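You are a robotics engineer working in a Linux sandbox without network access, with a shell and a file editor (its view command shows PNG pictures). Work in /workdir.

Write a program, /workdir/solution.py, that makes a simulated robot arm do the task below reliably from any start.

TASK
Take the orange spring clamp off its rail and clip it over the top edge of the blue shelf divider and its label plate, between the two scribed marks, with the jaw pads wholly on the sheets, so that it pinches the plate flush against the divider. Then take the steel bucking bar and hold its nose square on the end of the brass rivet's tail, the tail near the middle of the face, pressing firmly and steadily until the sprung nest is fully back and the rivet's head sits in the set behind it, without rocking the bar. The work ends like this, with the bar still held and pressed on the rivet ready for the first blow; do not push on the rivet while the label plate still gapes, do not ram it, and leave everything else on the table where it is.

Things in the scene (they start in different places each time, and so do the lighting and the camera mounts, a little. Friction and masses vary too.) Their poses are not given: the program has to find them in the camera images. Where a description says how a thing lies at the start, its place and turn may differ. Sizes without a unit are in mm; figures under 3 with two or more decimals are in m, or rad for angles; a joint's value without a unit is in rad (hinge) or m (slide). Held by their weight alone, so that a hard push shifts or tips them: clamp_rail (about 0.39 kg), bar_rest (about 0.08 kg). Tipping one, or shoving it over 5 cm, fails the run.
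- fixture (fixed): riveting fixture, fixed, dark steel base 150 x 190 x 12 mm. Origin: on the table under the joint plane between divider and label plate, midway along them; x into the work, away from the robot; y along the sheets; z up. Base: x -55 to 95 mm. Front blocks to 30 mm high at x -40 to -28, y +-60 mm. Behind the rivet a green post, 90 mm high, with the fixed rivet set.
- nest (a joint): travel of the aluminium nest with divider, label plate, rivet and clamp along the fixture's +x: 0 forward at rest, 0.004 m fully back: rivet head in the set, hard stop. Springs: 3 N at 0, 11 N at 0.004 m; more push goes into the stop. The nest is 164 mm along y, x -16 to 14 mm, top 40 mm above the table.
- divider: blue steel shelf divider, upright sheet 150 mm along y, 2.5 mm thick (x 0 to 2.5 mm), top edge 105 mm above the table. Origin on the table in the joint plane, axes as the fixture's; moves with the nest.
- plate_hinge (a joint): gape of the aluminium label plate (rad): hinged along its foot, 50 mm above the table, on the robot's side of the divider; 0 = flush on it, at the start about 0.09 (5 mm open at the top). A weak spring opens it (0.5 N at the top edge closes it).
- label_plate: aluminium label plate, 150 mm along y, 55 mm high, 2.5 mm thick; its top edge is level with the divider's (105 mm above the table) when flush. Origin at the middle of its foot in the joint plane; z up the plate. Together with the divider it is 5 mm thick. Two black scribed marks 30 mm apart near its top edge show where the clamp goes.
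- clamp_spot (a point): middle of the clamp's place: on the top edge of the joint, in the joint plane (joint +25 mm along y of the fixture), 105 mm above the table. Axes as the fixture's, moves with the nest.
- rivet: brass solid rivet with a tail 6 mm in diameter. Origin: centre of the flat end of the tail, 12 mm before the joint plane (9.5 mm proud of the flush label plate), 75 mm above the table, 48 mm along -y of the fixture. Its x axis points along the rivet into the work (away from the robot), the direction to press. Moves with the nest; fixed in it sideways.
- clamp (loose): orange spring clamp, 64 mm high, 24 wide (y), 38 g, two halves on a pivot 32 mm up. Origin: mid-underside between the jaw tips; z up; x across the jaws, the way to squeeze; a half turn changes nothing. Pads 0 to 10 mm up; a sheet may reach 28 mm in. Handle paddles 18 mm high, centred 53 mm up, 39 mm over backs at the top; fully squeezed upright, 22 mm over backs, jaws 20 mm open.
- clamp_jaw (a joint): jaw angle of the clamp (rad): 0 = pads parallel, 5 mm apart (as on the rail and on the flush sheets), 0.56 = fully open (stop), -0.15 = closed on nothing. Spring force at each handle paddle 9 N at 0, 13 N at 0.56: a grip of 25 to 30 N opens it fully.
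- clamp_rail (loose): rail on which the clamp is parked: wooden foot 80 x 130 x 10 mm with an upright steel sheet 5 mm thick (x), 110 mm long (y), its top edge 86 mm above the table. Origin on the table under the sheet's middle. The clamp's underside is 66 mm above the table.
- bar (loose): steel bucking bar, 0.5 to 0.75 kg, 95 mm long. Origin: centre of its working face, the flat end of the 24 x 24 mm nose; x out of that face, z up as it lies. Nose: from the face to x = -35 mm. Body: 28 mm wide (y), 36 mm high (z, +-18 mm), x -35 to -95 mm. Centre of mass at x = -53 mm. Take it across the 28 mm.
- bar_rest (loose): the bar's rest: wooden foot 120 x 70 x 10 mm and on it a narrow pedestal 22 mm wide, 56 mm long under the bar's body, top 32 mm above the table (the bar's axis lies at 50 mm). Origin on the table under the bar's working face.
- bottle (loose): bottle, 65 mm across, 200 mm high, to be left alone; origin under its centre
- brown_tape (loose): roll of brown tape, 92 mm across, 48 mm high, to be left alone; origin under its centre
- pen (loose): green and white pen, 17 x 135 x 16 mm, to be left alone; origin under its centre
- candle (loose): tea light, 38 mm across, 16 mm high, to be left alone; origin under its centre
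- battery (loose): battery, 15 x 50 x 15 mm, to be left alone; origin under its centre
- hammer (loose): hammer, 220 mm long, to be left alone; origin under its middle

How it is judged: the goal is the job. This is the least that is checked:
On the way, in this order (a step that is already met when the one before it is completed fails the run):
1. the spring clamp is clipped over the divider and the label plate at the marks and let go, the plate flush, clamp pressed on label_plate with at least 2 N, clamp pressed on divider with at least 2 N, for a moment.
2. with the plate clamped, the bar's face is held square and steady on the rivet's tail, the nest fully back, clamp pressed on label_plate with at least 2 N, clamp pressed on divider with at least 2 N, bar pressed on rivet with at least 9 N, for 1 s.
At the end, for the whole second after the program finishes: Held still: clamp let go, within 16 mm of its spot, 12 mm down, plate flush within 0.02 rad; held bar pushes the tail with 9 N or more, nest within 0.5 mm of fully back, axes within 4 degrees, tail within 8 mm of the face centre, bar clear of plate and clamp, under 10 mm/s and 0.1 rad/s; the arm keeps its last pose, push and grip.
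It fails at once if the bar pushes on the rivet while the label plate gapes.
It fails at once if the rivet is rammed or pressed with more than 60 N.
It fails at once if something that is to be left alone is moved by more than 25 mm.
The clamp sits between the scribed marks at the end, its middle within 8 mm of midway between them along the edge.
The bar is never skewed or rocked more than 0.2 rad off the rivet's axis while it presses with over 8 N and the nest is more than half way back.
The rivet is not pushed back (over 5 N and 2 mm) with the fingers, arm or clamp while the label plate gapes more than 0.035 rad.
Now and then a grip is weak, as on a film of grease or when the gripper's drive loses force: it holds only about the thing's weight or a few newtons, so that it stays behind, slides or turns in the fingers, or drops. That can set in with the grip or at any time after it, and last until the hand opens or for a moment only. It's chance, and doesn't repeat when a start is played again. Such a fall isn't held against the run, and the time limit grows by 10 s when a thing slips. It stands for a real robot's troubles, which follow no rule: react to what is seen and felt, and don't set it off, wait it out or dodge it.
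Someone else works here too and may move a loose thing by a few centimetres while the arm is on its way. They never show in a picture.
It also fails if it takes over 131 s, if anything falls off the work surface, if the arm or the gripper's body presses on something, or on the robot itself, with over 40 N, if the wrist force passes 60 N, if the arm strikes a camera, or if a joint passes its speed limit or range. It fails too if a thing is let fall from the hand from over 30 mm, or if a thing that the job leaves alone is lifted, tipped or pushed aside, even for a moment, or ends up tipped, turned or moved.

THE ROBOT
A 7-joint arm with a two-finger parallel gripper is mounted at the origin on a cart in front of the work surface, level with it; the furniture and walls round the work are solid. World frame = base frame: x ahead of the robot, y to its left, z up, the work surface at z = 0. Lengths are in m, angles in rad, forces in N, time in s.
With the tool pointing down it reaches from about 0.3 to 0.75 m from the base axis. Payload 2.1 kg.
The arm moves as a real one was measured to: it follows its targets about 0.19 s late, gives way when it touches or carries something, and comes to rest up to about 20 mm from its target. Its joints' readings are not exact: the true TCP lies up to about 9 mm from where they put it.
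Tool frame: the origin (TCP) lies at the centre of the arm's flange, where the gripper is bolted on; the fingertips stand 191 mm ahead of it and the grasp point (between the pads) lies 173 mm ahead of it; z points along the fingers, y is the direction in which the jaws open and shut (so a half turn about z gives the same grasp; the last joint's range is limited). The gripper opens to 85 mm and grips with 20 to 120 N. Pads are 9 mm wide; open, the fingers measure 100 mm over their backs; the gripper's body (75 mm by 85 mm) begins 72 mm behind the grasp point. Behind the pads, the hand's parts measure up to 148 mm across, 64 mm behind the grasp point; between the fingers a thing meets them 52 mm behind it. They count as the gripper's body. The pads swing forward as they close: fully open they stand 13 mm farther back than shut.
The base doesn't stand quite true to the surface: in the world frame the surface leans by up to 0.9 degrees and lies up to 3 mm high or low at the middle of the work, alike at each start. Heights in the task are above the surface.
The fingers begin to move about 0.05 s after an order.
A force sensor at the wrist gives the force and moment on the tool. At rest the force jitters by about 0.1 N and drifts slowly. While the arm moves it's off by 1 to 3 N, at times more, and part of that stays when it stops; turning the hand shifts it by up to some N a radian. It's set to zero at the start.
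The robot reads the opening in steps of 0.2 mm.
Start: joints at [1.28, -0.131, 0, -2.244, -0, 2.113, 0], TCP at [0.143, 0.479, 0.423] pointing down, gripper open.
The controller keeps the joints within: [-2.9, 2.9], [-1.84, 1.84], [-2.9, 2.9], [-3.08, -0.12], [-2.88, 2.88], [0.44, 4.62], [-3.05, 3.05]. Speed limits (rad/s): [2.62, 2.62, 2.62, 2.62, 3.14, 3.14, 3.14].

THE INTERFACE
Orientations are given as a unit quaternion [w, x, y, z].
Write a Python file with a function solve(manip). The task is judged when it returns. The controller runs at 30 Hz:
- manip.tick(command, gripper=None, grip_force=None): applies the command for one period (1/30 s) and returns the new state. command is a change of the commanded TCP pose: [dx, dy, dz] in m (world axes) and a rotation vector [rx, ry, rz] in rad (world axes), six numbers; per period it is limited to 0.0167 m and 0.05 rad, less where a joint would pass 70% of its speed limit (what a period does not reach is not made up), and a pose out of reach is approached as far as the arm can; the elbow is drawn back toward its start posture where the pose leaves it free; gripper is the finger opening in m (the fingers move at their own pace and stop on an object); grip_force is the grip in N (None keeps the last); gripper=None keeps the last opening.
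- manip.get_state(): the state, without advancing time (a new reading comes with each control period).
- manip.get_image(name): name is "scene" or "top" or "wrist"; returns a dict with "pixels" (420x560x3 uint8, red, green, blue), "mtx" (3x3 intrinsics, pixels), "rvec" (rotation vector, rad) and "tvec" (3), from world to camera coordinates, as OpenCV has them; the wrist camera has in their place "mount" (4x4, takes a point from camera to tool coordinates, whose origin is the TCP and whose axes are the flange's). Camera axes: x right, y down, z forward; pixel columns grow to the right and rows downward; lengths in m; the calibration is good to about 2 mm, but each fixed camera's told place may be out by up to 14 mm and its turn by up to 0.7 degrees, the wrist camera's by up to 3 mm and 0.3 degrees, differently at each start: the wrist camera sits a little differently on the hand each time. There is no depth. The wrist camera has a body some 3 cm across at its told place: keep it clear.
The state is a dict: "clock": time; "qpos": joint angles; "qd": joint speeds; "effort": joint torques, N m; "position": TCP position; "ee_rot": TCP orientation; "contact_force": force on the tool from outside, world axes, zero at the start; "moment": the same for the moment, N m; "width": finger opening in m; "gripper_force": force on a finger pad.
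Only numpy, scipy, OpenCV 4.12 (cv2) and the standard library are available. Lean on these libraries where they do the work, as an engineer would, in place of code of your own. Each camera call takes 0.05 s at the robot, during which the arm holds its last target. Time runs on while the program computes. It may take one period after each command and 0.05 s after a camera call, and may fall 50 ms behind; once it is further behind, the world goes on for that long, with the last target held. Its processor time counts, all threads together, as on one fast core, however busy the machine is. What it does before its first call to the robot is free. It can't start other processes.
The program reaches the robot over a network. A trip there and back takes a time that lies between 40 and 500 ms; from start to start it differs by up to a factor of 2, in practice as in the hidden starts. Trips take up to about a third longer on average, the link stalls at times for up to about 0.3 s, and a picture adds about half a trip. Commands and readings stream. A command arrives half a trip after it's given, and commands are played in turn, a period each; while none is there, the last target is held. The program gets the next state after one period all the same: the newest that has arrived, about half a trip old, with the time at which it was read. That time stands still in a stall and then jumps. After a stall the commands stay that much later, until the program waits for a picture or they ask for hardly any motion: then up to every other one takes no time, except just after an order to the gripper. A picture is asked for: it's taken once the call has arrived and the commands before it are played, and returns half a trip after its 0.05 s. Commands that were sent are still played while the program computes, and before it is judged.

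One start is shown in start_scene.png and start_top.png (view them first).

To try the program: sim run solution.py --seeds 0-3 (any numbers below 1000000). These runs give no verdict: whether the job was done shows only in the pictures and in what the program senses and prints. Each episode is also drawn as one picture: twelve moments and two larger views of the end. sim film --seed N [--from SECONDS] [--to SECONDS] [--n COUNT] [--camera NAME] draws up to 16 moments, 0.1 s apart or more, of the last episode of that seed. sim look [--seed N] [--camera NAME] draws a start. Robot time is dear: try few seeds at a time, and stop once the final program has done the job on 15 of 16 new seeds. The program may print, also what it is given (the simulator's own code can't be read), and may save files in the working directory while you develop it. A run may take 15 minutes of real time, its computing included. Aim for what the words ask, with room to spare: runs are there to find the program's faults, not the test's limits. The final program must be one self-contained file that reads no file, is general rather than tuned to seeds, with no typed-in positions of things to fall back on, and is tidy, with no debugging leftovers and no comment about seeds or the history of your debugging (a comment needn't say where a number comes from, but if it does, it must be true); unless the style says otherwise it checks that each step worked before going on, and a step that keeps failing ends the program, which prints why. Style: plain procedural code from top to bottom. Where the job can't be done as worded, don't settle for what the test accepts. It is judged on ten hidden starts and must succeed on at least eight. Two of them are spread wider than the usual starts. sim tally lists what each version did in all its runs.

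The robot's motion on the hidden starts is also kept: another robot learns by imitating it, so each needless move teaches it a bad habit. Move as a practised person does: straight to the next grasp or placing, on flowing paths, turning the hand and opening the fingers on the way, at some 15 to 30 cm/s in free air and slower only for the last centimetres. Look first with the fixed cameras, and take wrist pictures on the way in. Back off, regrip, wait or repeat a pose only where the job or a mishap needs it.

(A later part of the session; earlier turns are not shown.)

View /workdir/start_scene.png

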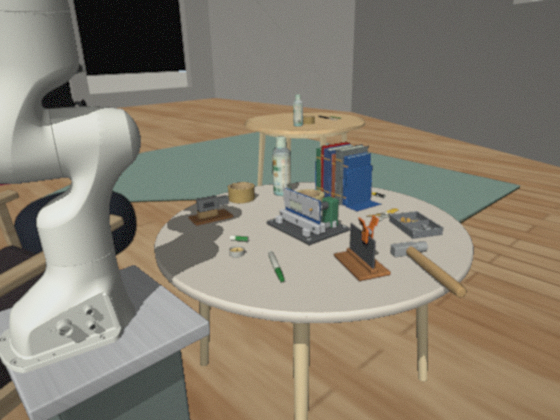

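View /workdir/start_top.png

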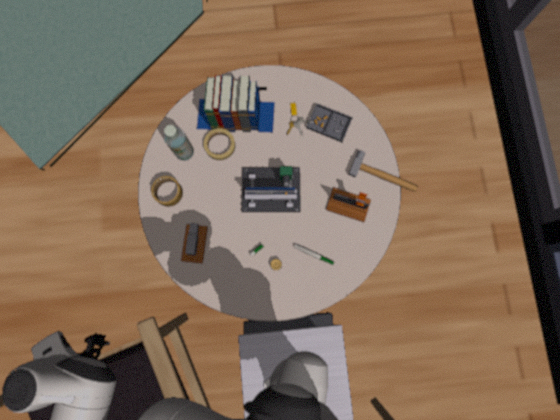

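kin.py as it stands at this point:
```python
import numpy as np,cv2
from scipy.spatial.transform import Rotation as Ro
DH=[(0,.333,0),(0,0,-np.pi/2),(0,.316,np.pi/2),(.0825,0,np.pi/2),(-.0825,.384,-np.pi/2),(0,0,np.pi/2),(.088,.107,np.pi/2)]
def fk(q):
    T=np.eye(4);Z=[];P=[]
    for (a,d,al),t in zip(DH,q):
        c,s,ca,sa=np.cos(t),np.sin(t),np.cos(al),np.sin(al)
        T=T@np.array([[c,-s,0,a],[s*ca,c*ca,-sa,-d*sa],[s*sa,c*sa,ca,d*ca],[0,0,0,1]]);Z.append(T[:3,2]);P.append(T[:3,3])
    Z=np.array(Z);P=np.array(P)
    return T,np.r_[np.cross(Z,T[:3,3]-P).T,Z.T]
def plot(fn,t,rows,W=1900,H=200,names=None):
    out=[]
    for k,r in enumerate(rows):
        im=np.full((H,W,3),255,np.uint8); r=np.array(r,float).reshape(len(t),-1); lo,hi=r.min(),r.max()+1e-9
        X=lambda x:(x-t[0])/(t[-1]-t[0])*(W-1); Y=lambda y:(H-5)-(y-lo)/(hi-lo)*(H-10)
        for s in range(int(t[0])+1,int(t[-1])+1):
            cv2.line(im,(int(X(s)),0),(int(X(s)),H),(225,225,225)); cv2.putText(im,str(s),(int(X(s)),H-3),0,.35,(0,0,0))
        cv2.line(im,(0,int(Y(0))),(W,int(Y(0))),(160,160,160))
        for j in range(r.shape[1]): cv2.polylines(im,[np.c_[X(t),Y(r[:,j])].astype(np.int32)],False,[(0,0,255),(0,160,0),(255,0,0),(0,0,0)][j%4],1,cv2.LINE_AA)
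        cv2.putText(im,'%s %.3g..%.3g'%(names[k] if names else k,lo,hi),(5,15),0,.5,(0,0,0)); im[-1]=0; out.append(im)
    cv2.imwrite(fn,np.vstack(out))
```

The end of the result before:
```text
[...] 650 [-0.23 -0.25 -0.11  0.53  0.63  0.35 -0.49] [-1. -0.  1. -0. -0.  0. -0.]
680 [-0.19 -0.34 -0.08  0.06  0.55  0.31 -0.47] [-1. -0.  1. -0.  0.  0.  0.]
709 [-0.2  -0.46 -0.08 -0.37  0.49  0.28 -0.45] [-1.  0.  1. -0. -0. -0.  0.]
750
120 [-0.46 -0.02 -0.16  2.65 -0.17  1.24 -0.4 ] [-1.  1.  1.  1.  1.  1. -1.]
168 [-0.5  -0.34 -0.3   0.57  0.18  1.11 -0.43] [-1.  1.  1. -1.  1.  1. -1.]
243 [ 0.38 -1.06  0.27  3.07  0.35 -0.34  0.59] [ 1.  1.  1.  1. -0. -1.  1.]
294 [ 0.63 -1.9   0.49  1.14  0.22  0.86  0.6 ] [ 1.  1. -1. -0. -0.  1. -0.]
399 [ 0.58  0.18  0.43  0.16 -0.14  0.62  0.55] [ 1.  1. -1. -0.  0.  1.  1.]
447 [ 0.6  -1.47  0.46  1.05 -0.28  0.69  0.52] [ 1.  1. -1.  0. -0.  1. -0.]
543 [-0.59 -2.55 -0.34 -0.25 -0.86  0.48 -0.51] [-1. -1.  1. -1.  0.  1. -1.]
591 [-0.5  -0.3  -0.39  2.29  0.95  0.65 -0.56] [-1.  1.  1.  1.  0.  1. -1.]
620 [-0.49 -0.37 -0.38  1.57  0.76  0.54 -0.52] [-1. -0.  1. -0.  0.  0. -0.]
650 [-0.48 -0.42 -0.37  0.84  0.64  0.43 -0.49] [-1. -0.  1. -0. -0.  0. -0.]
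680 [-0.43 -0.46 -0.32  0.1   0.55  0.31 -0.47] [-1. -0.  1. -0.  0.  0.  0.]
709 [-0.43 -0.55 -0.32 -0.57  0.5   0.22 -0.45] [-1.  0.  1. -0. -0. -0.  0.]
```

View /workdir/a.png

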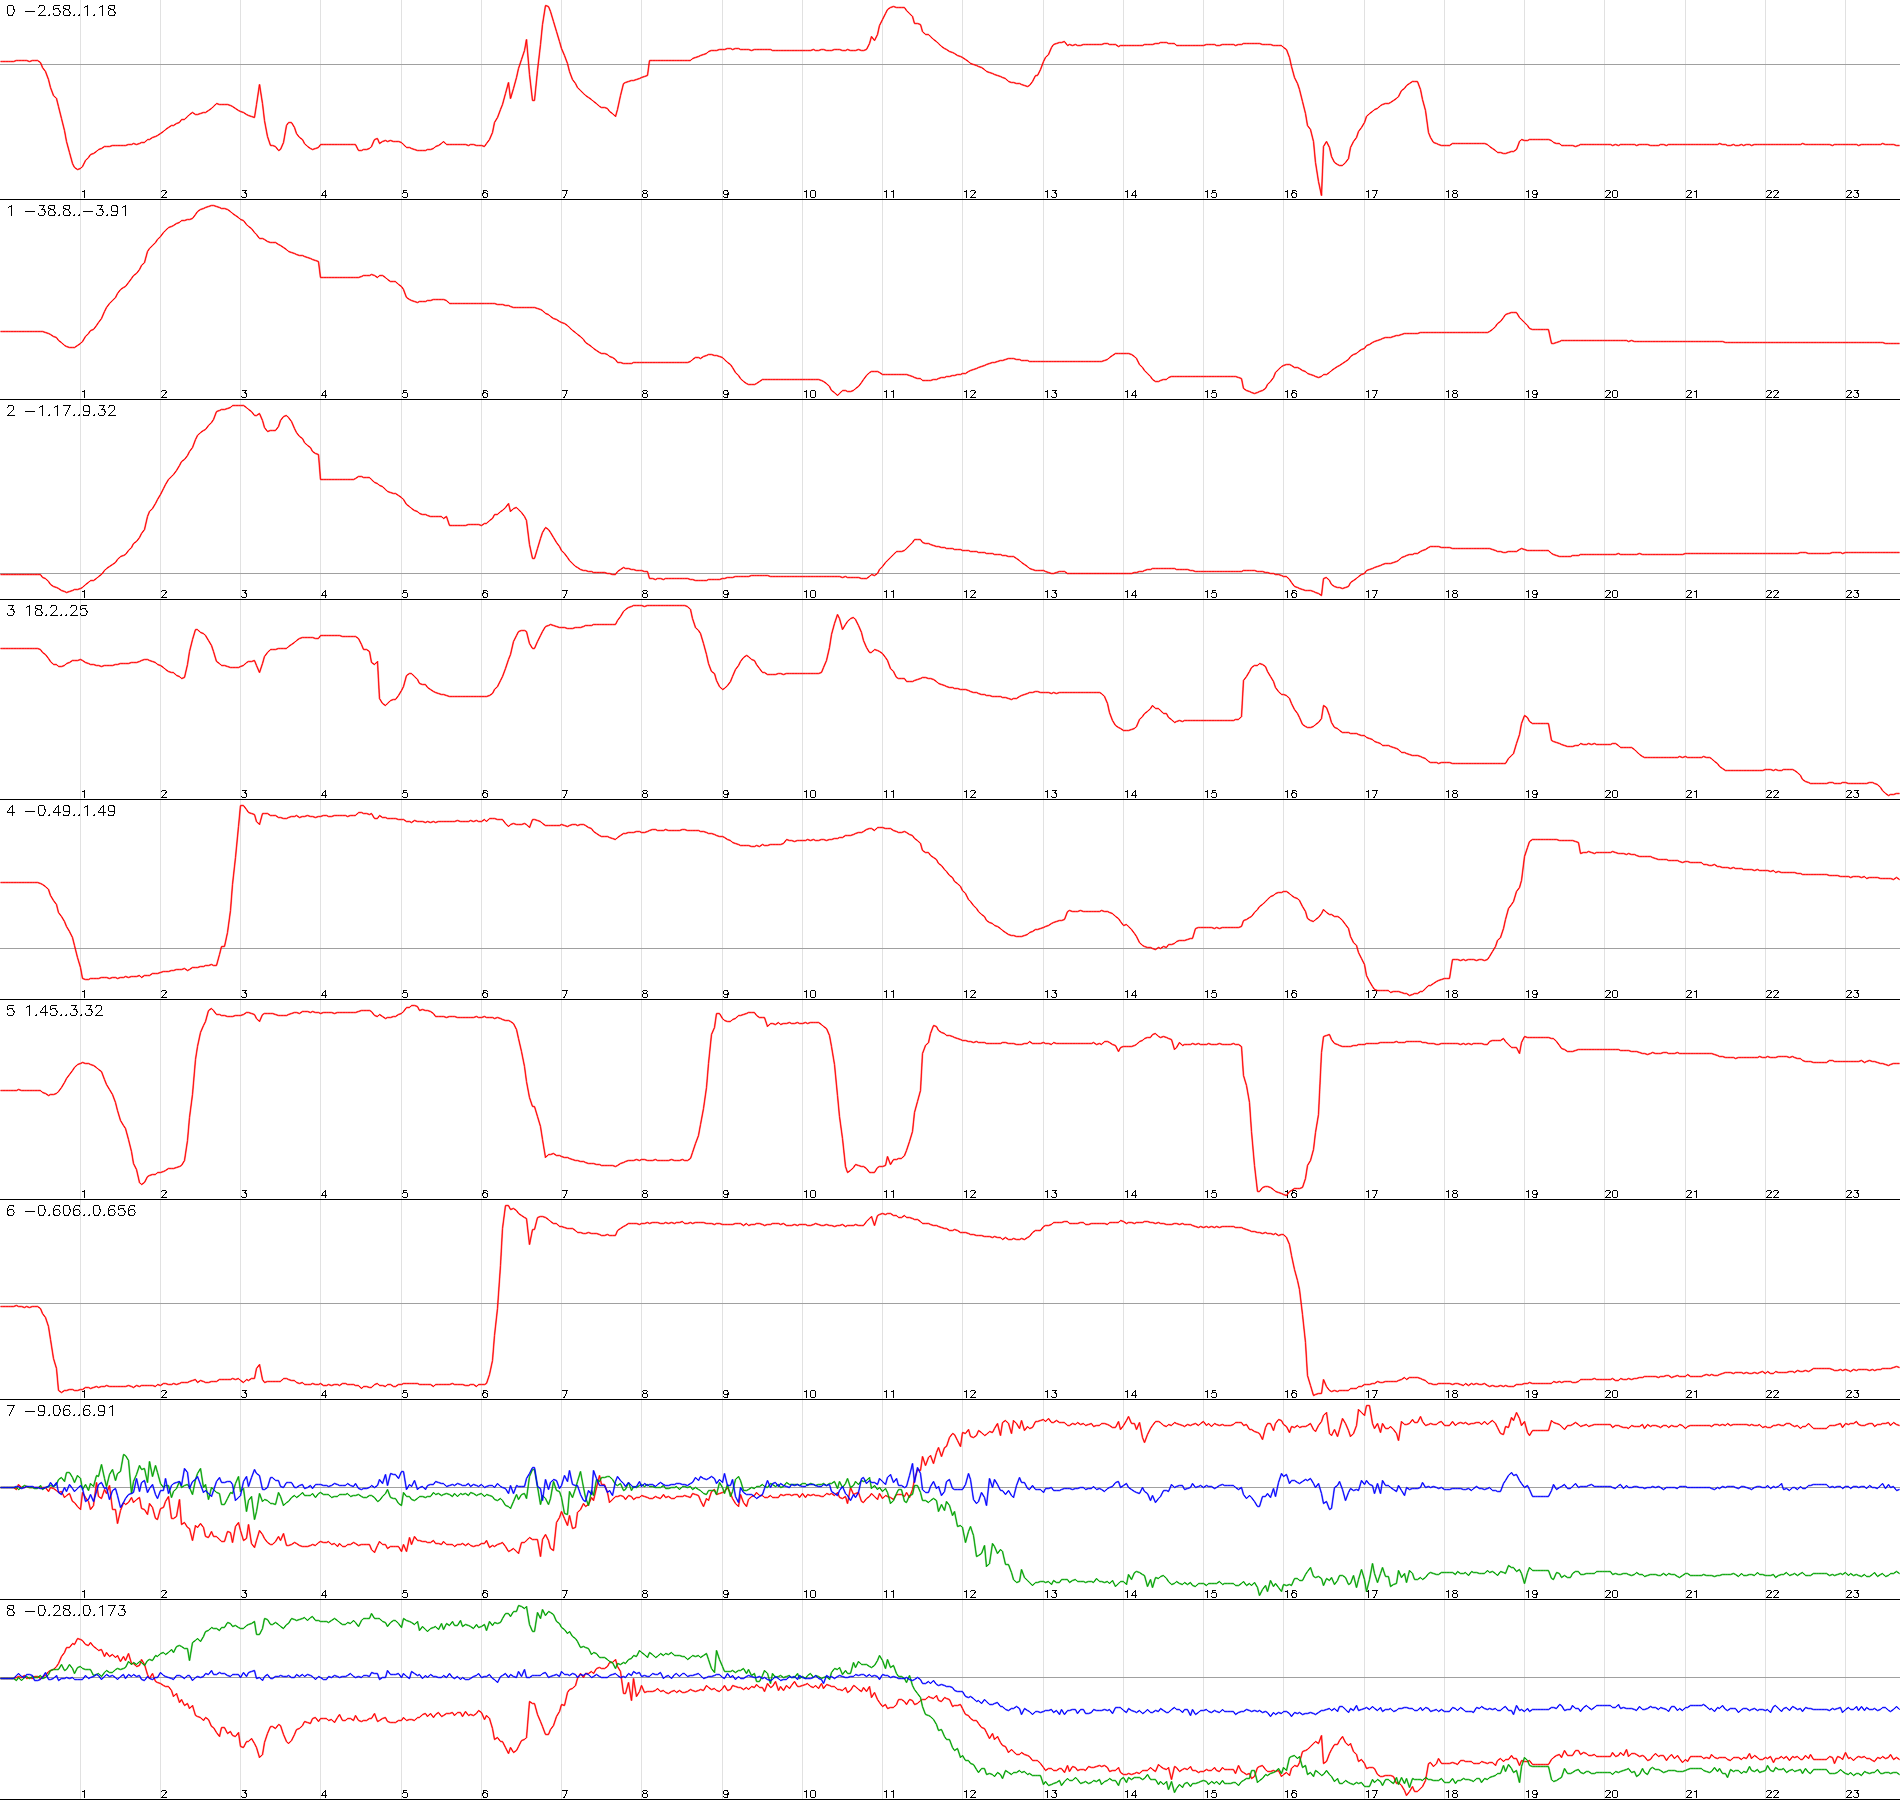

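```bash
cd /workdir; cat > t3.py <<'E'
import pickle,cv2,numpy as np
log,pics=pickle.load(open('data/ex1.pkl','rb'))
def z(i,x,y,w,h,f): 
    a=pics[i][0]['pixels'][y:y+h,x:x+w,::-1]; return cv2.resize((255*(a/200.).clip(0,1)**.6).astype(np.uint8),None,fx=f,fy=f,interpolation=cv2.INTER_CUBIC)
cv2.imwrite('a.png',np.hstack([z(1,130,180,200,200,5),z(3,170,20,200,200,5)]))
D=[pickle.load(open('data/s%d.pkl'%k,'rb')) for k in range(12)]
cv2.imwrite('b.png',np.vstack([np.hstack([d['wrist']['pixels'][260:,60:500,::-1] for d in D[i:i+3]]) for i in (0,3,6,9)]))
E
python3 t3.py
```

View /workdir/a.png

View /workdir/b.png

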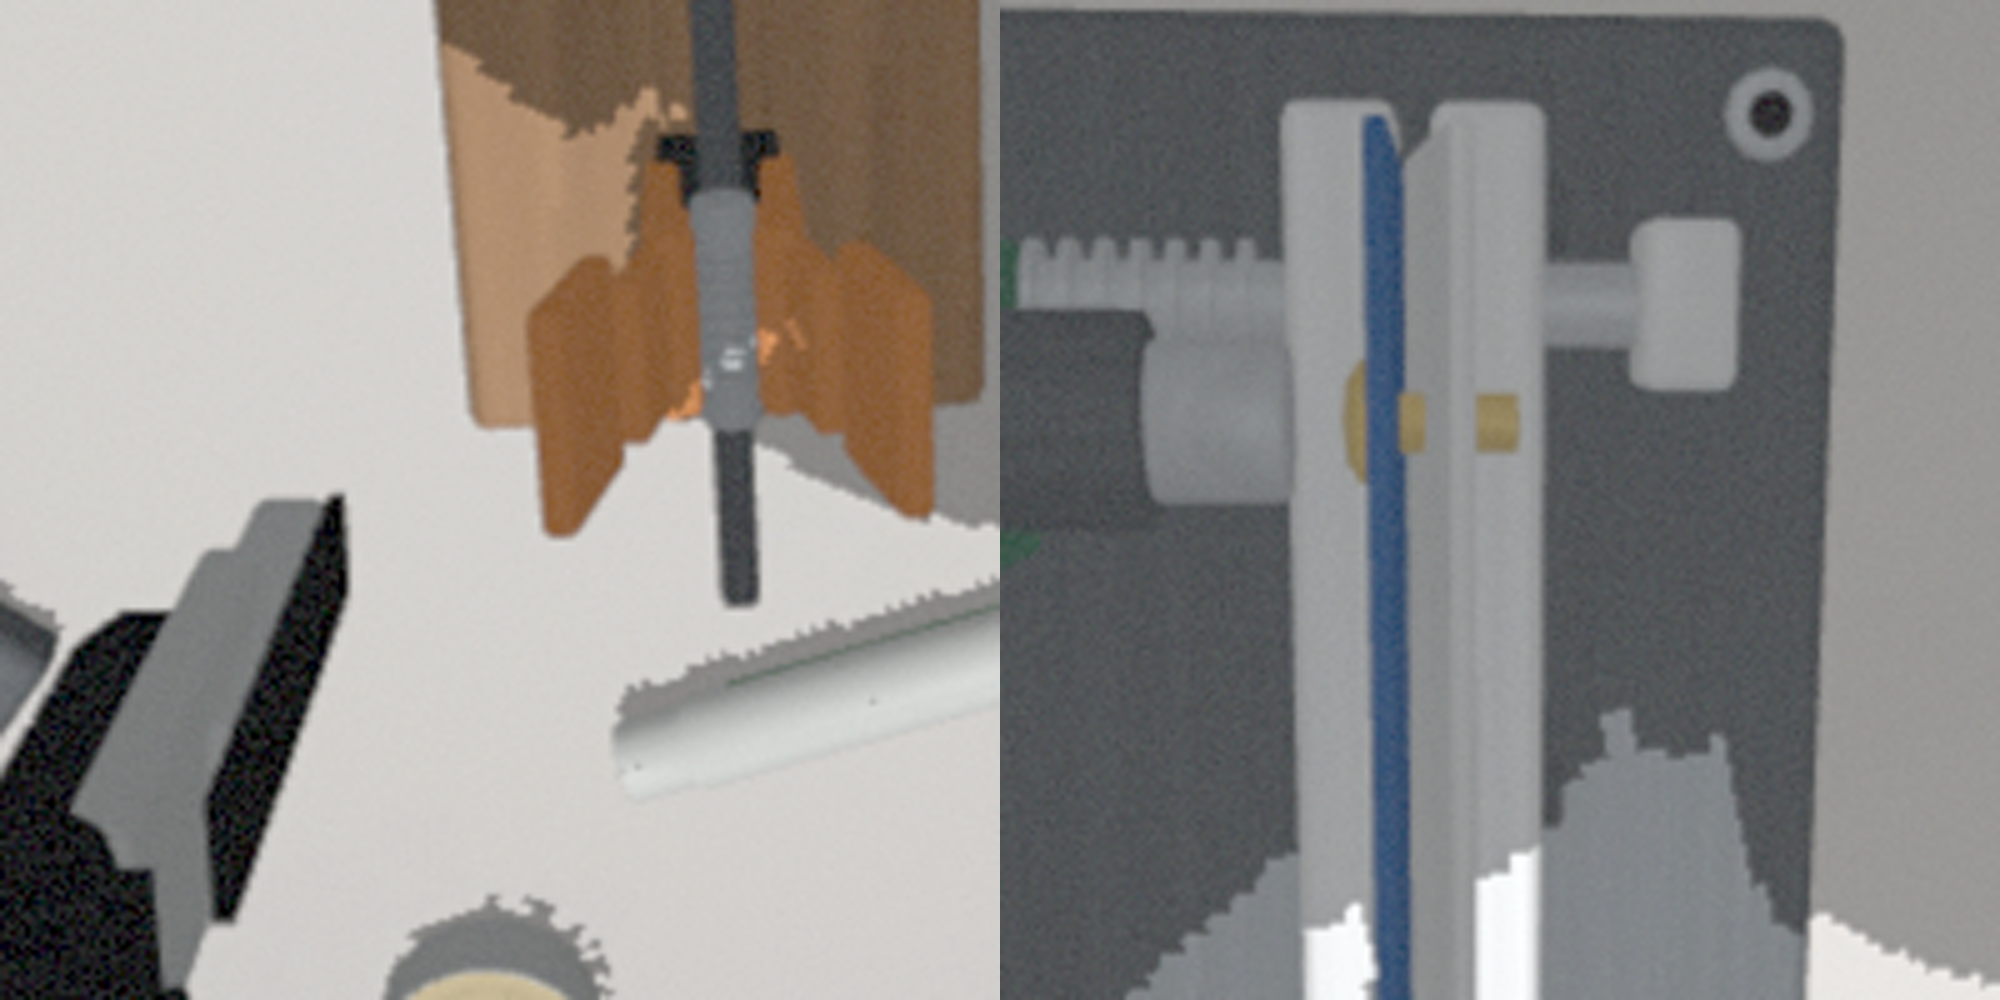

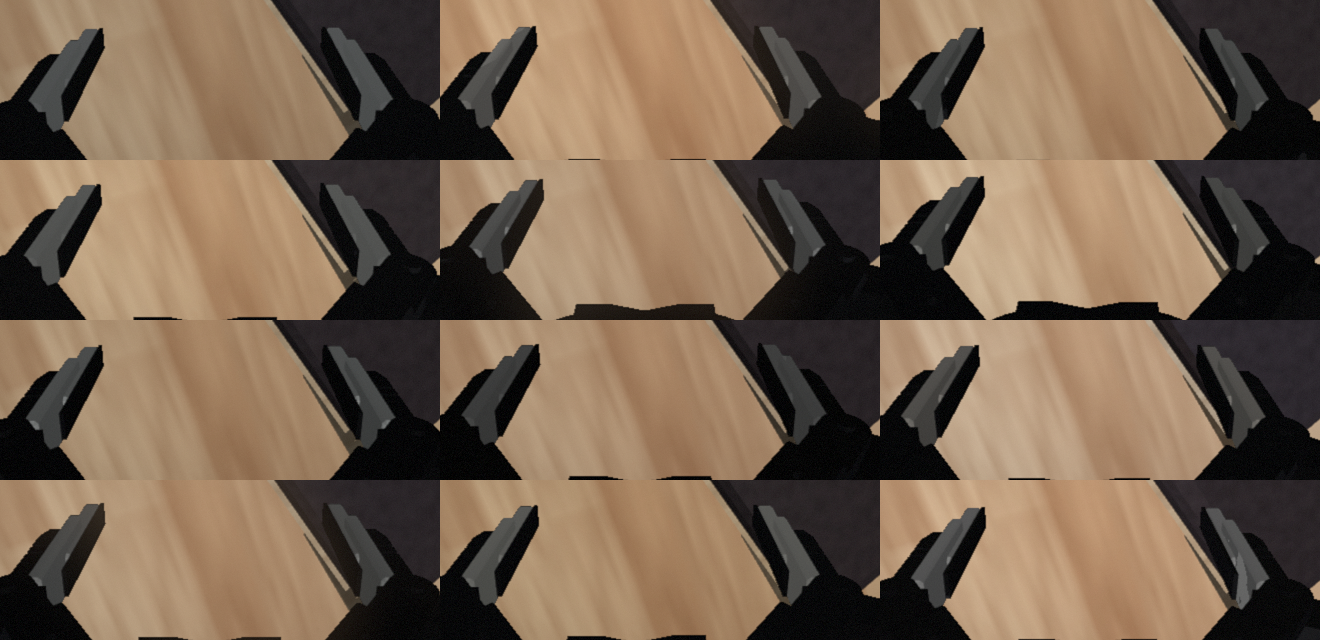

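```bash
cd /workdir; cat > p_motion.py <<'E'
import cv2
import numpy as np
from scipy.optimize import least_squares
from scipy.spatial.transform import Rotation

MM = 0.001
DT = 1 / 30

# ---------------------------------------------------------------- poses


def pose(position=(0, 0, 0), turn=(0, 0, 0)):
    """4x4 pose from a position and a rotation vector."""
    T = np.eye(4)
    T[:3, :3] = cv2.Rodrigues(np.array(turn, float))[0]
    T[:3, 3] = position
    return T


def shift(x=0, y=0, z=0):
    """Pure translation, in mm."""
    return pose(np.array([x, y, z]) * MM)


def difference(a, b):
    """Translation and rotation vector, in world axes, that take pose b to pose a."""
    return np.r_[a[:3, 3] - b[:3, 3], Rotation.from_matrix(a[:3, :3] @ b[:3, :3].T).as_rotvec()]


def displaced(T, change):
    """Pose T after a translation and a rotation about its own origin, in world axes."""
    moved = pose(turn=change[3:]) @ T
    moved[:3, 3] = T[:3, 3] + change[:3]
    return moved


def apply(T, points):
    return points @ T[:3, :3].T + T[:3, 3]


inv = np.linalg.inv

# ---------------------------------------------------------------- arm

# Link offset a, offset d and twist of each joint (modified Denavit-Hartenberg).
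LINKS = [(0, 0.333, 0), (0, 0, -1), (0, 0.316, 1), (0.0825, 0, 1),
         (-0.0825, 0.384, -1), (0, 0, 1), (0.088, 0.107, 1)]
JOINT_STIFFNESS = np.diag([40, 30, 50, 25, 35, 25, 10])
TOOL_STIFFNESS = np.diag([400, 400, 400, 15, 15, 15])
JOINT_FRICTION = np.array([1.1, 1.0, 0.9, 0.95, 0.9, 0.72, 0.53])
HAND_SAG = np.array([0, 0, -1.6])   # weight that the controller doesn't carry, N
ELBOW_RETURN = 0.7                  # 1/s
LEAD = 0.10                         # targets run this far ahead of the path, s
GRASP = shift(z=173)                # the "hand" frame: the grasp point, in the tool frame


def kinematics(q):
    """Flange pose and Jacobian."""
    T, axes, origins = np.eye(4), [], []
    for (a, d, twist), angle in zip(LINKS, q):
        c, s, level = np.cos(angle), np.sin(angle), 1 - abs(twist)
        T = T @ [[c, -s, 0, a], [s * level, c * level, -twist, -d * twist],
                 [s * twist, c * twist, level, d * level], [0, 0, 0, 1]]
        axes.append(T[:3, 2])
        origins.append(T[:3, 3])
    axes = np.array(axes)
    return T, np.vstack([np.cross(axes, T[:3, 3] - origins).T, axes.T])


def hand_pose(state):
    turn = Rotation.from_quat(state["ee_rot"], scalar_first=True).as_rotvec()
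    return pose(state["position"], turn) @ GRASP


def connect(manip):
    """All that is remembered about the robot."""
    state = manip.get_state()
    return {"manip": manip, "state": state,
            "hand": hand_pose(state),                   # where the hand should be
            "q": np.array(state["qpos"]),               # the joint angles that go with it
            "target": hand_pose(state) @ inv(GRASP),    # the controller's target
            "sliding": np.zeros(7),                     # way each joint last moved, -1 to 1
            "load": np.zeros(3),                        # outside force at the grasp point
            "opening": None, "grip": None, "mount": None}


def step(arm, hand):
    """One period towards a hand pose, the target offset for friction, load and lag."""
    flange = hand @ inv(GRASP)
    T, J = kinematics(arm["q"])
    J_inv = np.linalg.pinv(J)
    elbow = (np.eye(7) - J_inv @ J)[:, 2] * -arm["q"][2] * ELBOW_RETURN * DT
    dq = J_inv @ difference(flange, T) + elbow
    arm["q"] = arm["q"] + dq
    arm["sliding"] = np.clip(arm["sliding"] + np.clip(dq / 0.0004, -0.4, 0.4), -1, 1)
    wrench = np.r_[arm["load"] + HAND_SAG, np.cross(hand[:3, 3] - flange[:3, 3], arm["load"])]
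    torque = JOINT_FRICTION * arm["sliding"] - J.T @ wrench
    give = np.linalg.solve(JOINT_STIFFNESS + J.T @ TOOL_STIFFNESS @ J, torque)
    command = difference(displaced(flange, J @ (give + dq * LEAD / DT)), arm["target"])
    command /= max(1, np.linalg.norm(command[:3]) / 0.016, np.linalg.norm(command[3:]) / 0.048,
                   np.abs(J_inv @ command).max() / 0.05)
    arm["target"] = displaced(arm["target"], command)
    arm["hand"] = hand
    arm["state"] = arm["manip"].tick(command, arm["opening"], arm["grip"])


def hold(arm, seconds):
    for _ in range(round(seconds / DT)):
        step(arm, arm["hand"])


def path(start, waypoints, speed=0.22):
    """Hand poses, one a period: minimum-jerk strokes that overlap, so corners are rounded."""
    strokes, begin, last = [], 0.0, 0.0
    for a, b in zip([start] + waypoints, waypoints):
        change = difference(b, a)
        seconds = 0.45 + max(np.linalg.norm(change[:3]) / speed, np.linalg.norm(change[3:]) / 0.8)
        begin += last - 0.6 * min(last, seconds)
        strokes.append((change, begin, seconds))
        last = seconds
    for t in np.arange(DT, begin + last + DT, DT):
        hand = start
        for change, t0, seconds in strokes:
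            u = np.clip((t - t0) / seconds, 0, 1)
            hand = displaced(hand, change * u ** 3 * (10 - 15 * u + 6 * u * u))
        yield hand


def move(arm, waypoints, speed=0.22):
    for hand in path(arm["hand"], waypoints, speed):
        step(arm, hand)
E
cat > harness.py <<'E'
import pickle,numpy as np,time,os
class Rec:
    def __init__(s,m): s.m=m; s.log=[]; s.pics=[]; s.arm=None
    def tick(s,c,g=None,f=None):
        st=s.m.tick(c,g,f); a=s.arm
        s.log.append(dict(c=np.array(c),g=g,f=f,s=st,**({k:np.array(a[k]) for k in('hand','q','target','sliding','load')} if a else {}))); return st
    def get_state(s): return s.m.get_state()
    def get_image(s,n):
        im=s.m.get_image(n); s.pics.append(dict(name=n,im=im,s=s.m.get_state(),i=len(s.log))); return im
    def save(s,tag):
        k=len([f for f in os.listdir('data') if f.startswith(tag)])
        fn='data/%s%d.pkl'%(tag,k); pickle.dump((s.log,s.pics),open(fn,'wb')); print('saved',fn)
E
cat > ex2.py <<'E'
exec(open('/workdir/p_motion.py').read()); exec(open('/workdir/harness.py').read())
def solve(m):
    np.set_printoptions(precision=2,suppress=True)
    m=Rec(m); arm=m.arm=connect(m); print(arm['q']*1000)
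    def H(p,a,tilt=0): return pose(p,(0,0,np.radians(a)))@pose(turn=(np.pi,0,0))@pose(turn=(0,np.radians(tilt),0))
    def go(*w,g=None,sp=.22,pic=True):
        if g: arm['opening']=g
        move(arm,list(w),sp); hold(arm,.15)
        if not pic: return
        m.get_image('wrist'); s=arm['state']=m.get_state(); e=difference(hand_pose(s),arm['hand'])
        hold(arm,.6); e2=difference(hand_pose(arm['state']),arm['hand'])
        print(s['clock'],e[:3]*1e3,np.degrees(e[3:]),'v',kinematics(s['qpos'])[1][:3]@s['qd']*1e3,'later',e2[:3]*1e3,np.degrees(e2[3:]))
        arm['q']=np.array(arm['state']['qpos'])
    go(H([.423,-.146,.18],116),g=.06)
    go(H([.42,-.15,.175],116))
    go(H([.36,-.17,.16],26,35),g=.085)
    go(H([.40,-.14,.19],70,15))
    go(H([.44,-.20,.16],116,40))
    go(H([.44,-.20,.22],116),H([.545,.095,.20],78),g=.04)
    go(H([.548,.091,.165],78),g=.022)
    go(H([.548,.091,.20],78),H([.47,.06,.19],-12,25),g=.085)
    go(H([.445,.30,.16],-20),g=.06)
    go(H([.45,.29,.11],-20))
    go(H([.45,.29,.16],-20),H([.47,.04,.16],-12),H([.47,.04,.085],-12),g=.028)
    go(H([.49,.036,.085],-12))
    go(H([.488,.04,.087],-12))
    m.save('x')
E
sim run ex2.py --seeds 0; python3 -c "
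import cv2,numpy as np,pickle
l,p=pickle.load(open('data/x0.pkl','rb'))
I=[cv2.resize((255*(p[i]['im']['pixels'][:,:,::-1]/200.).clip(0,1)**.7).astype(np.uint8),None,fx=1.9,fy=1.9,interpolation=cv2.INTER_CUBIC) for i in (2,3,4,7)]
cv2.imwrite('a.png',np.vstack([np.hstack(I[:2]),np.hstack(I[2:4])]))"
```

View /workdir/a.png

```text
seed 0: ran (41.68 s)
  peaks (forces smoothed over 0.04 s; joint_speed as a share of its limit): {'wrist_N': 1.88, 'joint_speed': 0.45}
  printed:
    [ 1279.97  -128.41     0.06 -2244.86    -0.    2112.59     0.06]
    4.2 [-0.82  1.95 -0.77] [ 0.44  0.28 -0.07] v [-0.62 -0.97 -5.58] later [-1.2   1.29 -1.31] [ 0.37  0.35 -0.09]
    6.1583 [-1.17  1.96 -1.6 ] [ 0.49  0.27 -0.06] v [0.02 0.72 0.38] later [-1.22  1.7  -1.43] [ 0.49  0.26 -0.08]
    10.125 [-0.57  0.05 -0.43] [-0.1  -0.06 -0.08] v [ 1.24 -1.52  1.22] later [-0.46 -0.08 -0.45] [-0.09 -0.04 -0.08]
    13.075 [ 1.68  2.37 -0.93] [0.31 0.1  0.03] v [0.32 0.34 0.42] later [ 1.74  2.42 -0.9 ] [0.34 0.09 0.  ]
    16.0333 [ 0.12 -0.67 -4.12] [0.14 0.32 0.06] v [-1.36 -1.42 -1.12] later [ 0.13 -0.37 -4.09] [0.15 0.36 0.05]
    19.9917 [ 0.96  1.44 -2.07] [ 0.51  0.05 -0.13] v [-0.54  3.07 -0.63] later [ 0.87  1.97 -2.06] [ 0.5   0.05 -0.06]
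    22.0917 [-0.91  1.86 -7.05] [ 0.48  0.16 -0.04] v [-0.17  1.15  1.56] later [-0.81  1.66 -6.85] [ 0.48  0.14 -0.05]
    26.3833 [-0.82  1.34 -0.42] [ 0.25 -0.14  0.19] v [ 0.28  0.28 -2.02] later [-0.93  1.33 -0.71] [ 0.25 -0.1   0.19]
    29.5417 [ 2.37  1.32 -1.8 ] [ 0.15 -0.19 -0.05] v [-0.88  1.47  5.83] later [ 2.5   1.57 -1.06] [ 0.17 -0.27 -0.03]
    31.7583 [ 0.46  0.56 -3.95] [ 0.2  -0.47 -0.01] v [-0.32  3.56 17.13] later [ 1.22  0.48 -2.49] [ 0.25 -0.62 -0.03]
    35.4917 [-1.   -0.73 -7.19] [ 0.04 -0.17  0.02] v [-0.3  -0.25 -0.19] later [-0.97 -0.91 -7.2 ] [-0.04 -0.18  0.17]
    37.4167 [ 2.09 -0.81 -0.42] [-0.07 -0.33 -0.03] v [0.56 1.02 1.03] later [ 2.12 -0.72 -0.38] [-0.08 -0.34 -0.01]
    39.3667 [ 0.99 -0.12 -0.96] [-0.03 -0.21  0.02] v [ 0.23 -1.12  0.1 ] later [ 0.98 -0.02 -0.94] [-0.02 -0.21  0.03]
    saved data/x0.pkl
seed 0 drawn, picture: /workdir/pics/film_14_0.png
1 run
```

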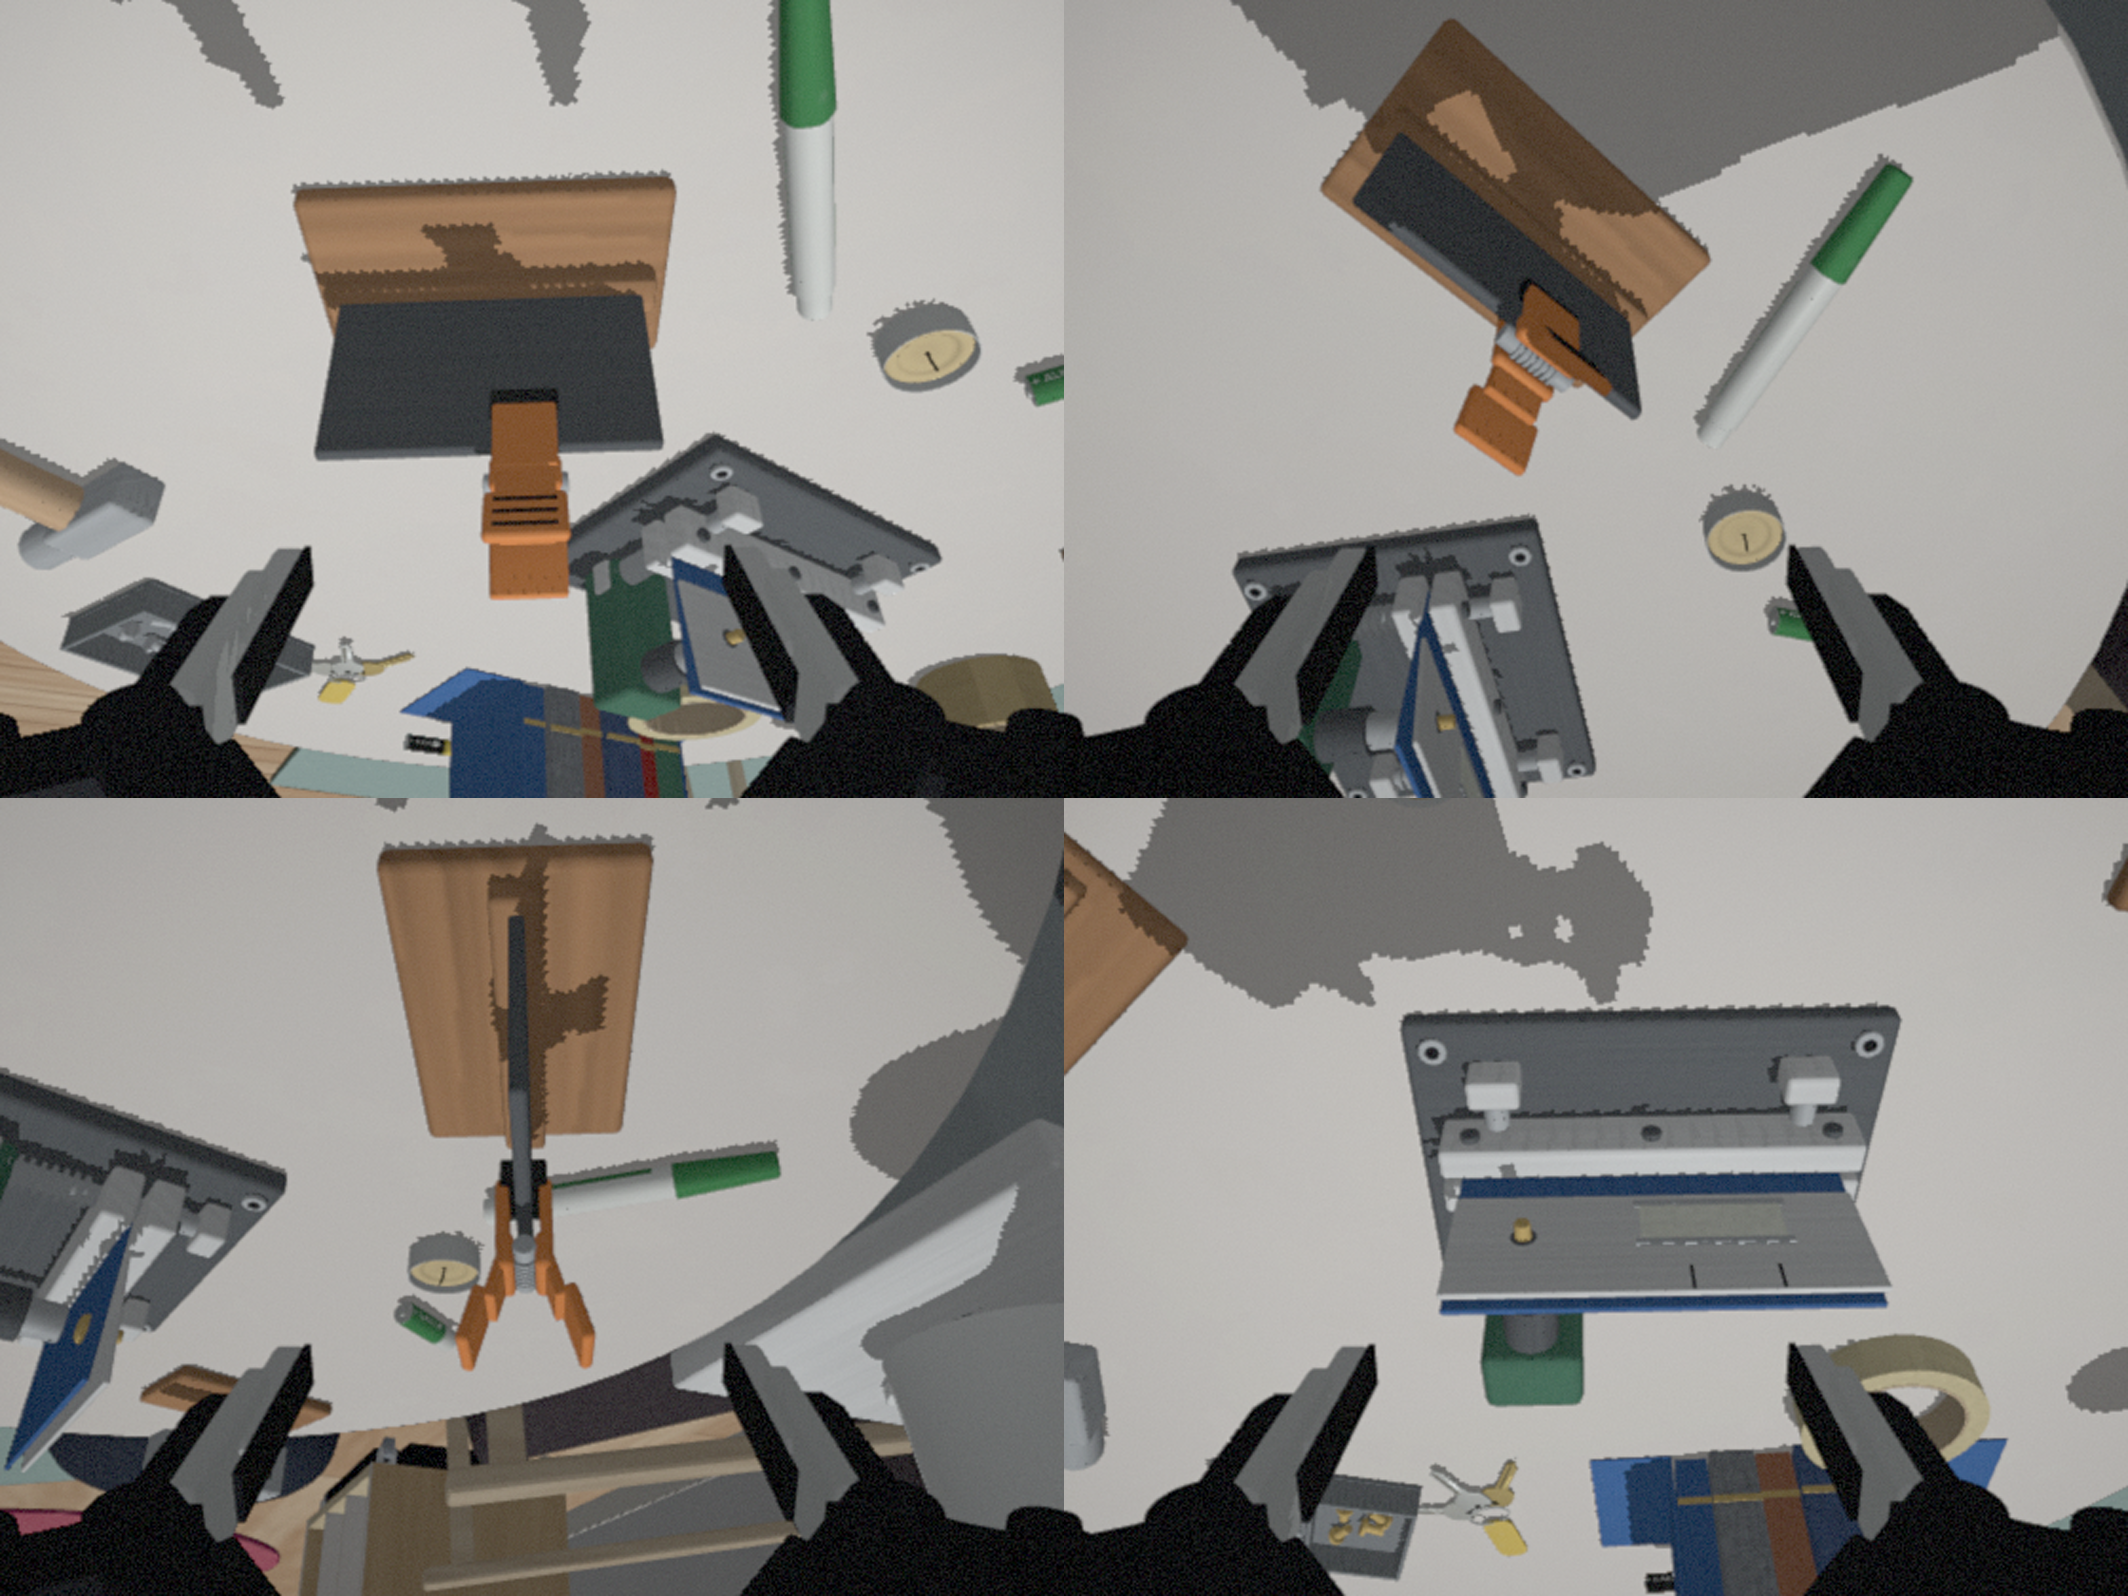

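```bash
cd /workdir; cat > t4.py <<'E'
from kin import *;import pickle
from scipy.interpolate import make_smoothing_spline
np.set_printoptions(precision=3,suppress=True,linewidth=160)
print(np.array([pickle.load(open('data/s%d.pkl'%k,'rb'))['state']['qpos'] for k in range(12)])*1000)
def frames(q):
    T=np.eye(4);F=[]
    for (a,d,al),t in zip(DH,q):
        c,s,ca,sa=np.cos(t),np.sin(t),np.cos(al),np.sin(al)
        T=T@np.array([[c,-s,0,a],[s*ca,c*ca,-sa,-d*sa],[s*sa,c*sa,ca,d*ca],[0,0,0,1]]);F.append(T)
    return F
def grav(q):
    F=frames(q);Y=np.zeros((7,28));g=np.array([0,0,9.81])
    for l in range(7):
        for j in range(l+1):
            z=F[j][:3,2];Y[j,4*l]=g@np.cross(z,F[l][:3,3]-F[j][:3,3]);Y[j,4*l+1:4*l+4]=np.cross(z,F[l][:3,:3].T)@g
    return Y
S=[l['s'] for l in pickle.load(open('data/x0.pkl','rb'))[0]]
S1=[l[2] for l in pickle.load(open('data/ex1.pkl','rb'))[0]]
A=[];B=[];JJ=[]
for S in (S,S1):
  t,i=np.unique([s['clock'] for s in S],return_index=True);S=[S[k] for k in i]
  q=np.array([s['qpos'] for s in S]);qd=np.array([s['qd'] for s in S]);ef=np.array([s['effort'] for s in S])
  qdd=np.gradient(qd,t,axis=0)
  for k in range(2,len(S)-2):
    if t[k+1]-t[k-1]>.12: continue
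    T,J=fk(q[k]); F=frames(q[k]); Je=np.zeros((3,7)); Je[:,:3]=np.array([np.cross(F[j][:3,2],F[3][:3,3]-F[j][:3,3]) for j in range(3)]).T
    Jw=np.zeros((3,7)); Jw[:,:4]=np.array([np.cross(F[j][:3,2],F[4][:3,3]-F[j][:3,3]) for j in range(4)]).T
    Y=np.c_[grav(q[k]),np.diag(np.sign(qd[k])),np.diag(qd[k]),np.diag(qdd[k]),J[:3].T@J[:3]@qdd[k],Jw.T@Jw@qdd[k],Je.T@Je@qdd[k]]
    for j in range(7):
        if abs(qd[k,j])>.008: A.append(Y[j]);B.append(ef[k,j]);JJ.append((j,qd[k,j]))
A=np.array(A);B=np.array(B);JJ=np.array(JJ)
x=np.linalg.lstsq(A,B,rcond=1e-6)[0];r=B-A@x
print('f',x[28:35],'\nvisc',x[35:42],'\narm',x[42:49],'\nm',x[49:]);print([r[JJ[:,0]==j].std().round(3) for j in range(7)])
for j in range(7):
    o=[]
    for a,b in ((.008,.02),(.02,.05),(.05,.1),(.1,.2),(.2,.4),(.4,2)):
        m=(JJ[:,0]==j)&(abs(JJ[:,1])>a)&(abs(JJ[:,1])<b); o.append(np.mean((r+A[:,28:42]@x[28:42])[m]*np.sign(JJ[m,1])))
    print(j,np.array(o))
E
python3 t4.py
```

```text
[[ 1279.971  -128.346     0.005 -2244.851    -0.008  2112.665    -0.039]
 [ 1280.056  -128.426    -0.022 -2244.86     -0.011  2112.703    -0.012]
 [ 1280.014  -128.389     0.039 -2244.925    -0.007  2112.671    -0.038]
 [ 1280.067  -128.389    -0.017 -2244.879    -0.056  2112.701    -0.01 ]
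 [ 1279.959  -128.375     0.003 -2244.835    -0.012  2112.671     0.003]
 [ 1280.043  -128.373    -0.043 -2244.918     0.006  2112.659     0.007]
 [ 1279.976  -128.375     0.013 -2244.855     0.079  2112.699    -0.006]
 [ 1280.081  -128.384    -0.019 -2244.934     0.007  2112.634    -0.048]
 [ 1280.     -128.417     0.029 -2244.837    -0.049  2112.698     0.033]
 [ 1280.037  -128.392    -0.031 -2244.872    -0.022  2112.645    -0.007]
 [ 1280.018  -128.414     0.002 -2244.888     0.042  2112.662    -0.048]
 [ 1280.013  -128.381     0.033 -2244.876    -0.001  2112.697     0.016]]
f [1.045 1.106 0.793 0.901 0.801 0.738 0.545] 
visc [-0.231 -0.17  -0.741  0.105 -0.087 -0.116 -0.03 ] 
arm [0.205 1.657 0.213 0.015 0.044 0.031 0.036] 
m [ 1.29   3.659 -7.696]
[np.float64(0.238), np.float64(0.22), np.float64(0.211), np.float64(0.163), np.float64(0.092), np.float64(0.098), np.float64(0.026)]
0 [1.155 0.9   0.969 1.15  0.867 1.068]
1 [1.157 1.087 1.083 1.096 1.032 1.007]
2 [0.894 0.659 0.694 0.741 0.625 0.317]
3 [0.872 0.882 0.907 0.958 0.922 0.967]
4 [0.772 0.819 0.792 0.787 0.785 0.747]
5 [0.663 0.749 0.744 0.732 0.701 0.671]
6 [0.546 0.541 0.542 0.531 0.535 0.521]
```

```bash
cd /workdir; cat > asim.py <<'E'
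exec(open('/workdir/p_motion.py').read())
class Sim:
    def __init__(s,P,delay=0):
        s.P=P; s.qt=np.array([1.28,-0.131,0,-2.244,0,2.113,0]); s.q=s.qt+[0,.0026,0,-.0009,0,-.0003,0]; s.v=np.zeros(7); s.t=0; s.T=kinematics(s.qt)[0]; s.qf=s.qt.copy(); s.fr=np.zeros(7)
    def get_state(s):
        T,_=kinematics(s.q); return dict(qpos=s.q.copy(),qd=s.v.copy(),position=T[:3,3],ee_rot=Rotation.from_matrix(T[:3,:3]).as_quat(scalar_first=True),clock=s.t)
    def tick(s,c,g=None,f=None):
        P=s.P; s.T=displaced(s.T,np.array(c,float)); 
        for k in range(2):
            T,J=kinematics(s.qt); Ji=np.linalg.pinv(J); s.qt=s.qt+Ji@difference(s.T,T)
            if k==0: s.qt+=(np.eye(7)-Ji@J)[:,2]*-s.qt[2]*P['k']*DT
        T,J=kinematics(s.q); K=JOINT_STIFFNESS+J.T@TOOL_STIFFNESS@J; D=P['d']*np.diag([4,6,5,5,3,2,1.])+P['dx']*J.T@np.diag([37,37,37,2,2,2])@J
        M=P['m']*J[:3].T@J[:3]+np.diag([.2,.8,.2,.05,.02,.02,.04])+P['a']*np.eye(7); h=DT/4; A=M+h*D; Ai=inv(A); f=np.array([1.1,1.1,.8,.9,.8,.73,.54])
        for _ in range(4):
            s.qf+=(s.qt-s.qf)*min(1,h/abs(P['tf']))
            v=Ai@(M@s.v+h*(K@(s.qf-s.q)+J.T@np.array([0,0,-P['w'],0,0,0])+s.fr))
            for it in range(4):
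                for j in range(7):
                    n=min(max(s.fr[j]-v[j]/(h*Ai[j,j]),-f[j]),f[j]); v+=h*Ai[:,j]*(n-s.fr[j]); s.fr[j]=n
            s.v=v; s.q=s.q+h*v
        s.t+=DT; return s.get_state()
E
cat > t5.py <<'E'
exec(open('asim.py').read());import pickle
from kin import plot
np.set_printoptions(precision=2,suppress=True,linewidth=160)
log,pics=pickle.load(open('data/x0.pkl','rb')); I={p['i']:p for p in pics}
def run(P):
    s=Sim(P);o=[]
    for i,l in enumerate(log):
        if i in I:
            for k in range(9): st=s.tick(np.zeros(6))
            p=I[i]['s'];o.append(np.r_[difference(hand_pose(st),hand_pose(p))*[1e3,1e3,1e3,100,100,100],(st['qpos'][2]-p['qpos'][2])*30])
            for k in range(12): s.tick(np.zeros(6))
        s.tick(l['c'])
    return np.array(o)
N=['k','d','dx','m','a','tf','w'];x0=np.array([.7,1,1,4.5,.02,.03,2.7]);sg=np.array([.3,.3,.3,1.5,.05,.03,1])
print(run(dict(zip(N,x0))))
r=least_squares(lambda x:np.r_[run(dict(zip(N,x0+x*sg))).ravel(),x*.5],np.zeros(7)+.1,diff_step=.3,max_nfev=8,loss='soft_l1')
P=dict(zip(N,(x0+r.x*sg).round(3).tolist()));print(P);print(run(P))
E
time python3 t5.py
```

```text
[[-0.9   0.18  1.69 -0.02 -0.19  0.06 -2.72]
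 [-0.43  0.07  1.76 -0.26 -0.02  0.04  0.7 ]
 [-0.17  0.65  1.35  0.31  0.01  0.25  3.64]
 [-1.97 -3.05  0.91 -0.67  0.48 -0.16  5.64]
 [ 0.88 -0.09  1.51  0.12 -0.05  0.24  1.77]
 [-0.08 -0.56  0.31 -0.29  0.31  0.06 -0.26]
 [-0.79 -0.96  1.67 -0.29  0.15  0.01 -0.81]
 [-0.04 -1.81  0.77 -0.56  0.16 -0.26 -1.33]
 [ 0.38 -0.4   1.82 -0.26  0.06 -0.09 -2.63]
 [-0.45 -0.97  2.56 -0.24  0.13 -0.1  -2.1 ]
 [-2.14  0.56 -0.78 -0.01  0.54  0.12 -0.58]
 [-1.13  0.46  0.14 -0.08  0.54  0.17  0.14]
 [-1.65  0.05  0.96 -0.05  0.43  0.03  0.51]]
{'k': 0.551, 'd': 1.05, 'dx': 0.867, 'm': 4.592, 'a': 0.054, 'tf': 0.03, 'w': 3.126}
[[-1.08  0.47  1.07  0.21 -0.23  0.08 -6.33]
 [-0.79  0.35  1.28 -0.16 -0.04  0.05 -3.79]
 [ 0.29  1.34  0.99  0.61 -0.11  0.07  0.03]
 [-1.08 -0.95  0.28 -0.42  0.43  0.09  3.18]
 [ 0.87 -0.2   0.84  0.16  0.04  0.21  0.54]
 [-0.27 -0.53 -0.52 -0.27  0.44  0.09  0.13]
 [-1.22 -0.91  0.92 -0.25  0.16  0.01 -0.04]
 [-0.56 -2.02 -0.13 -0.63  0.3  -0.37 -0.24]
 [ 0.25 -0.24  1.19 -0.19  0.23 -0.06 -0.71]
 [-1.07 -1.02  2.02 -0.14  0.17 -0.08 -0.44]
 [-1.75 -0.   -1.27 -0.02  0.38  0.13 -0.11]
 [-1.42  0.07 -0.7  -0.1   0.69  0.16  0.13]
 [-2.05 -0.06  0.26 -0.09  0.55 -0.01  0.32]]

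real	1m53.435s
user	1m53.840s
sys	0m0.164s
```

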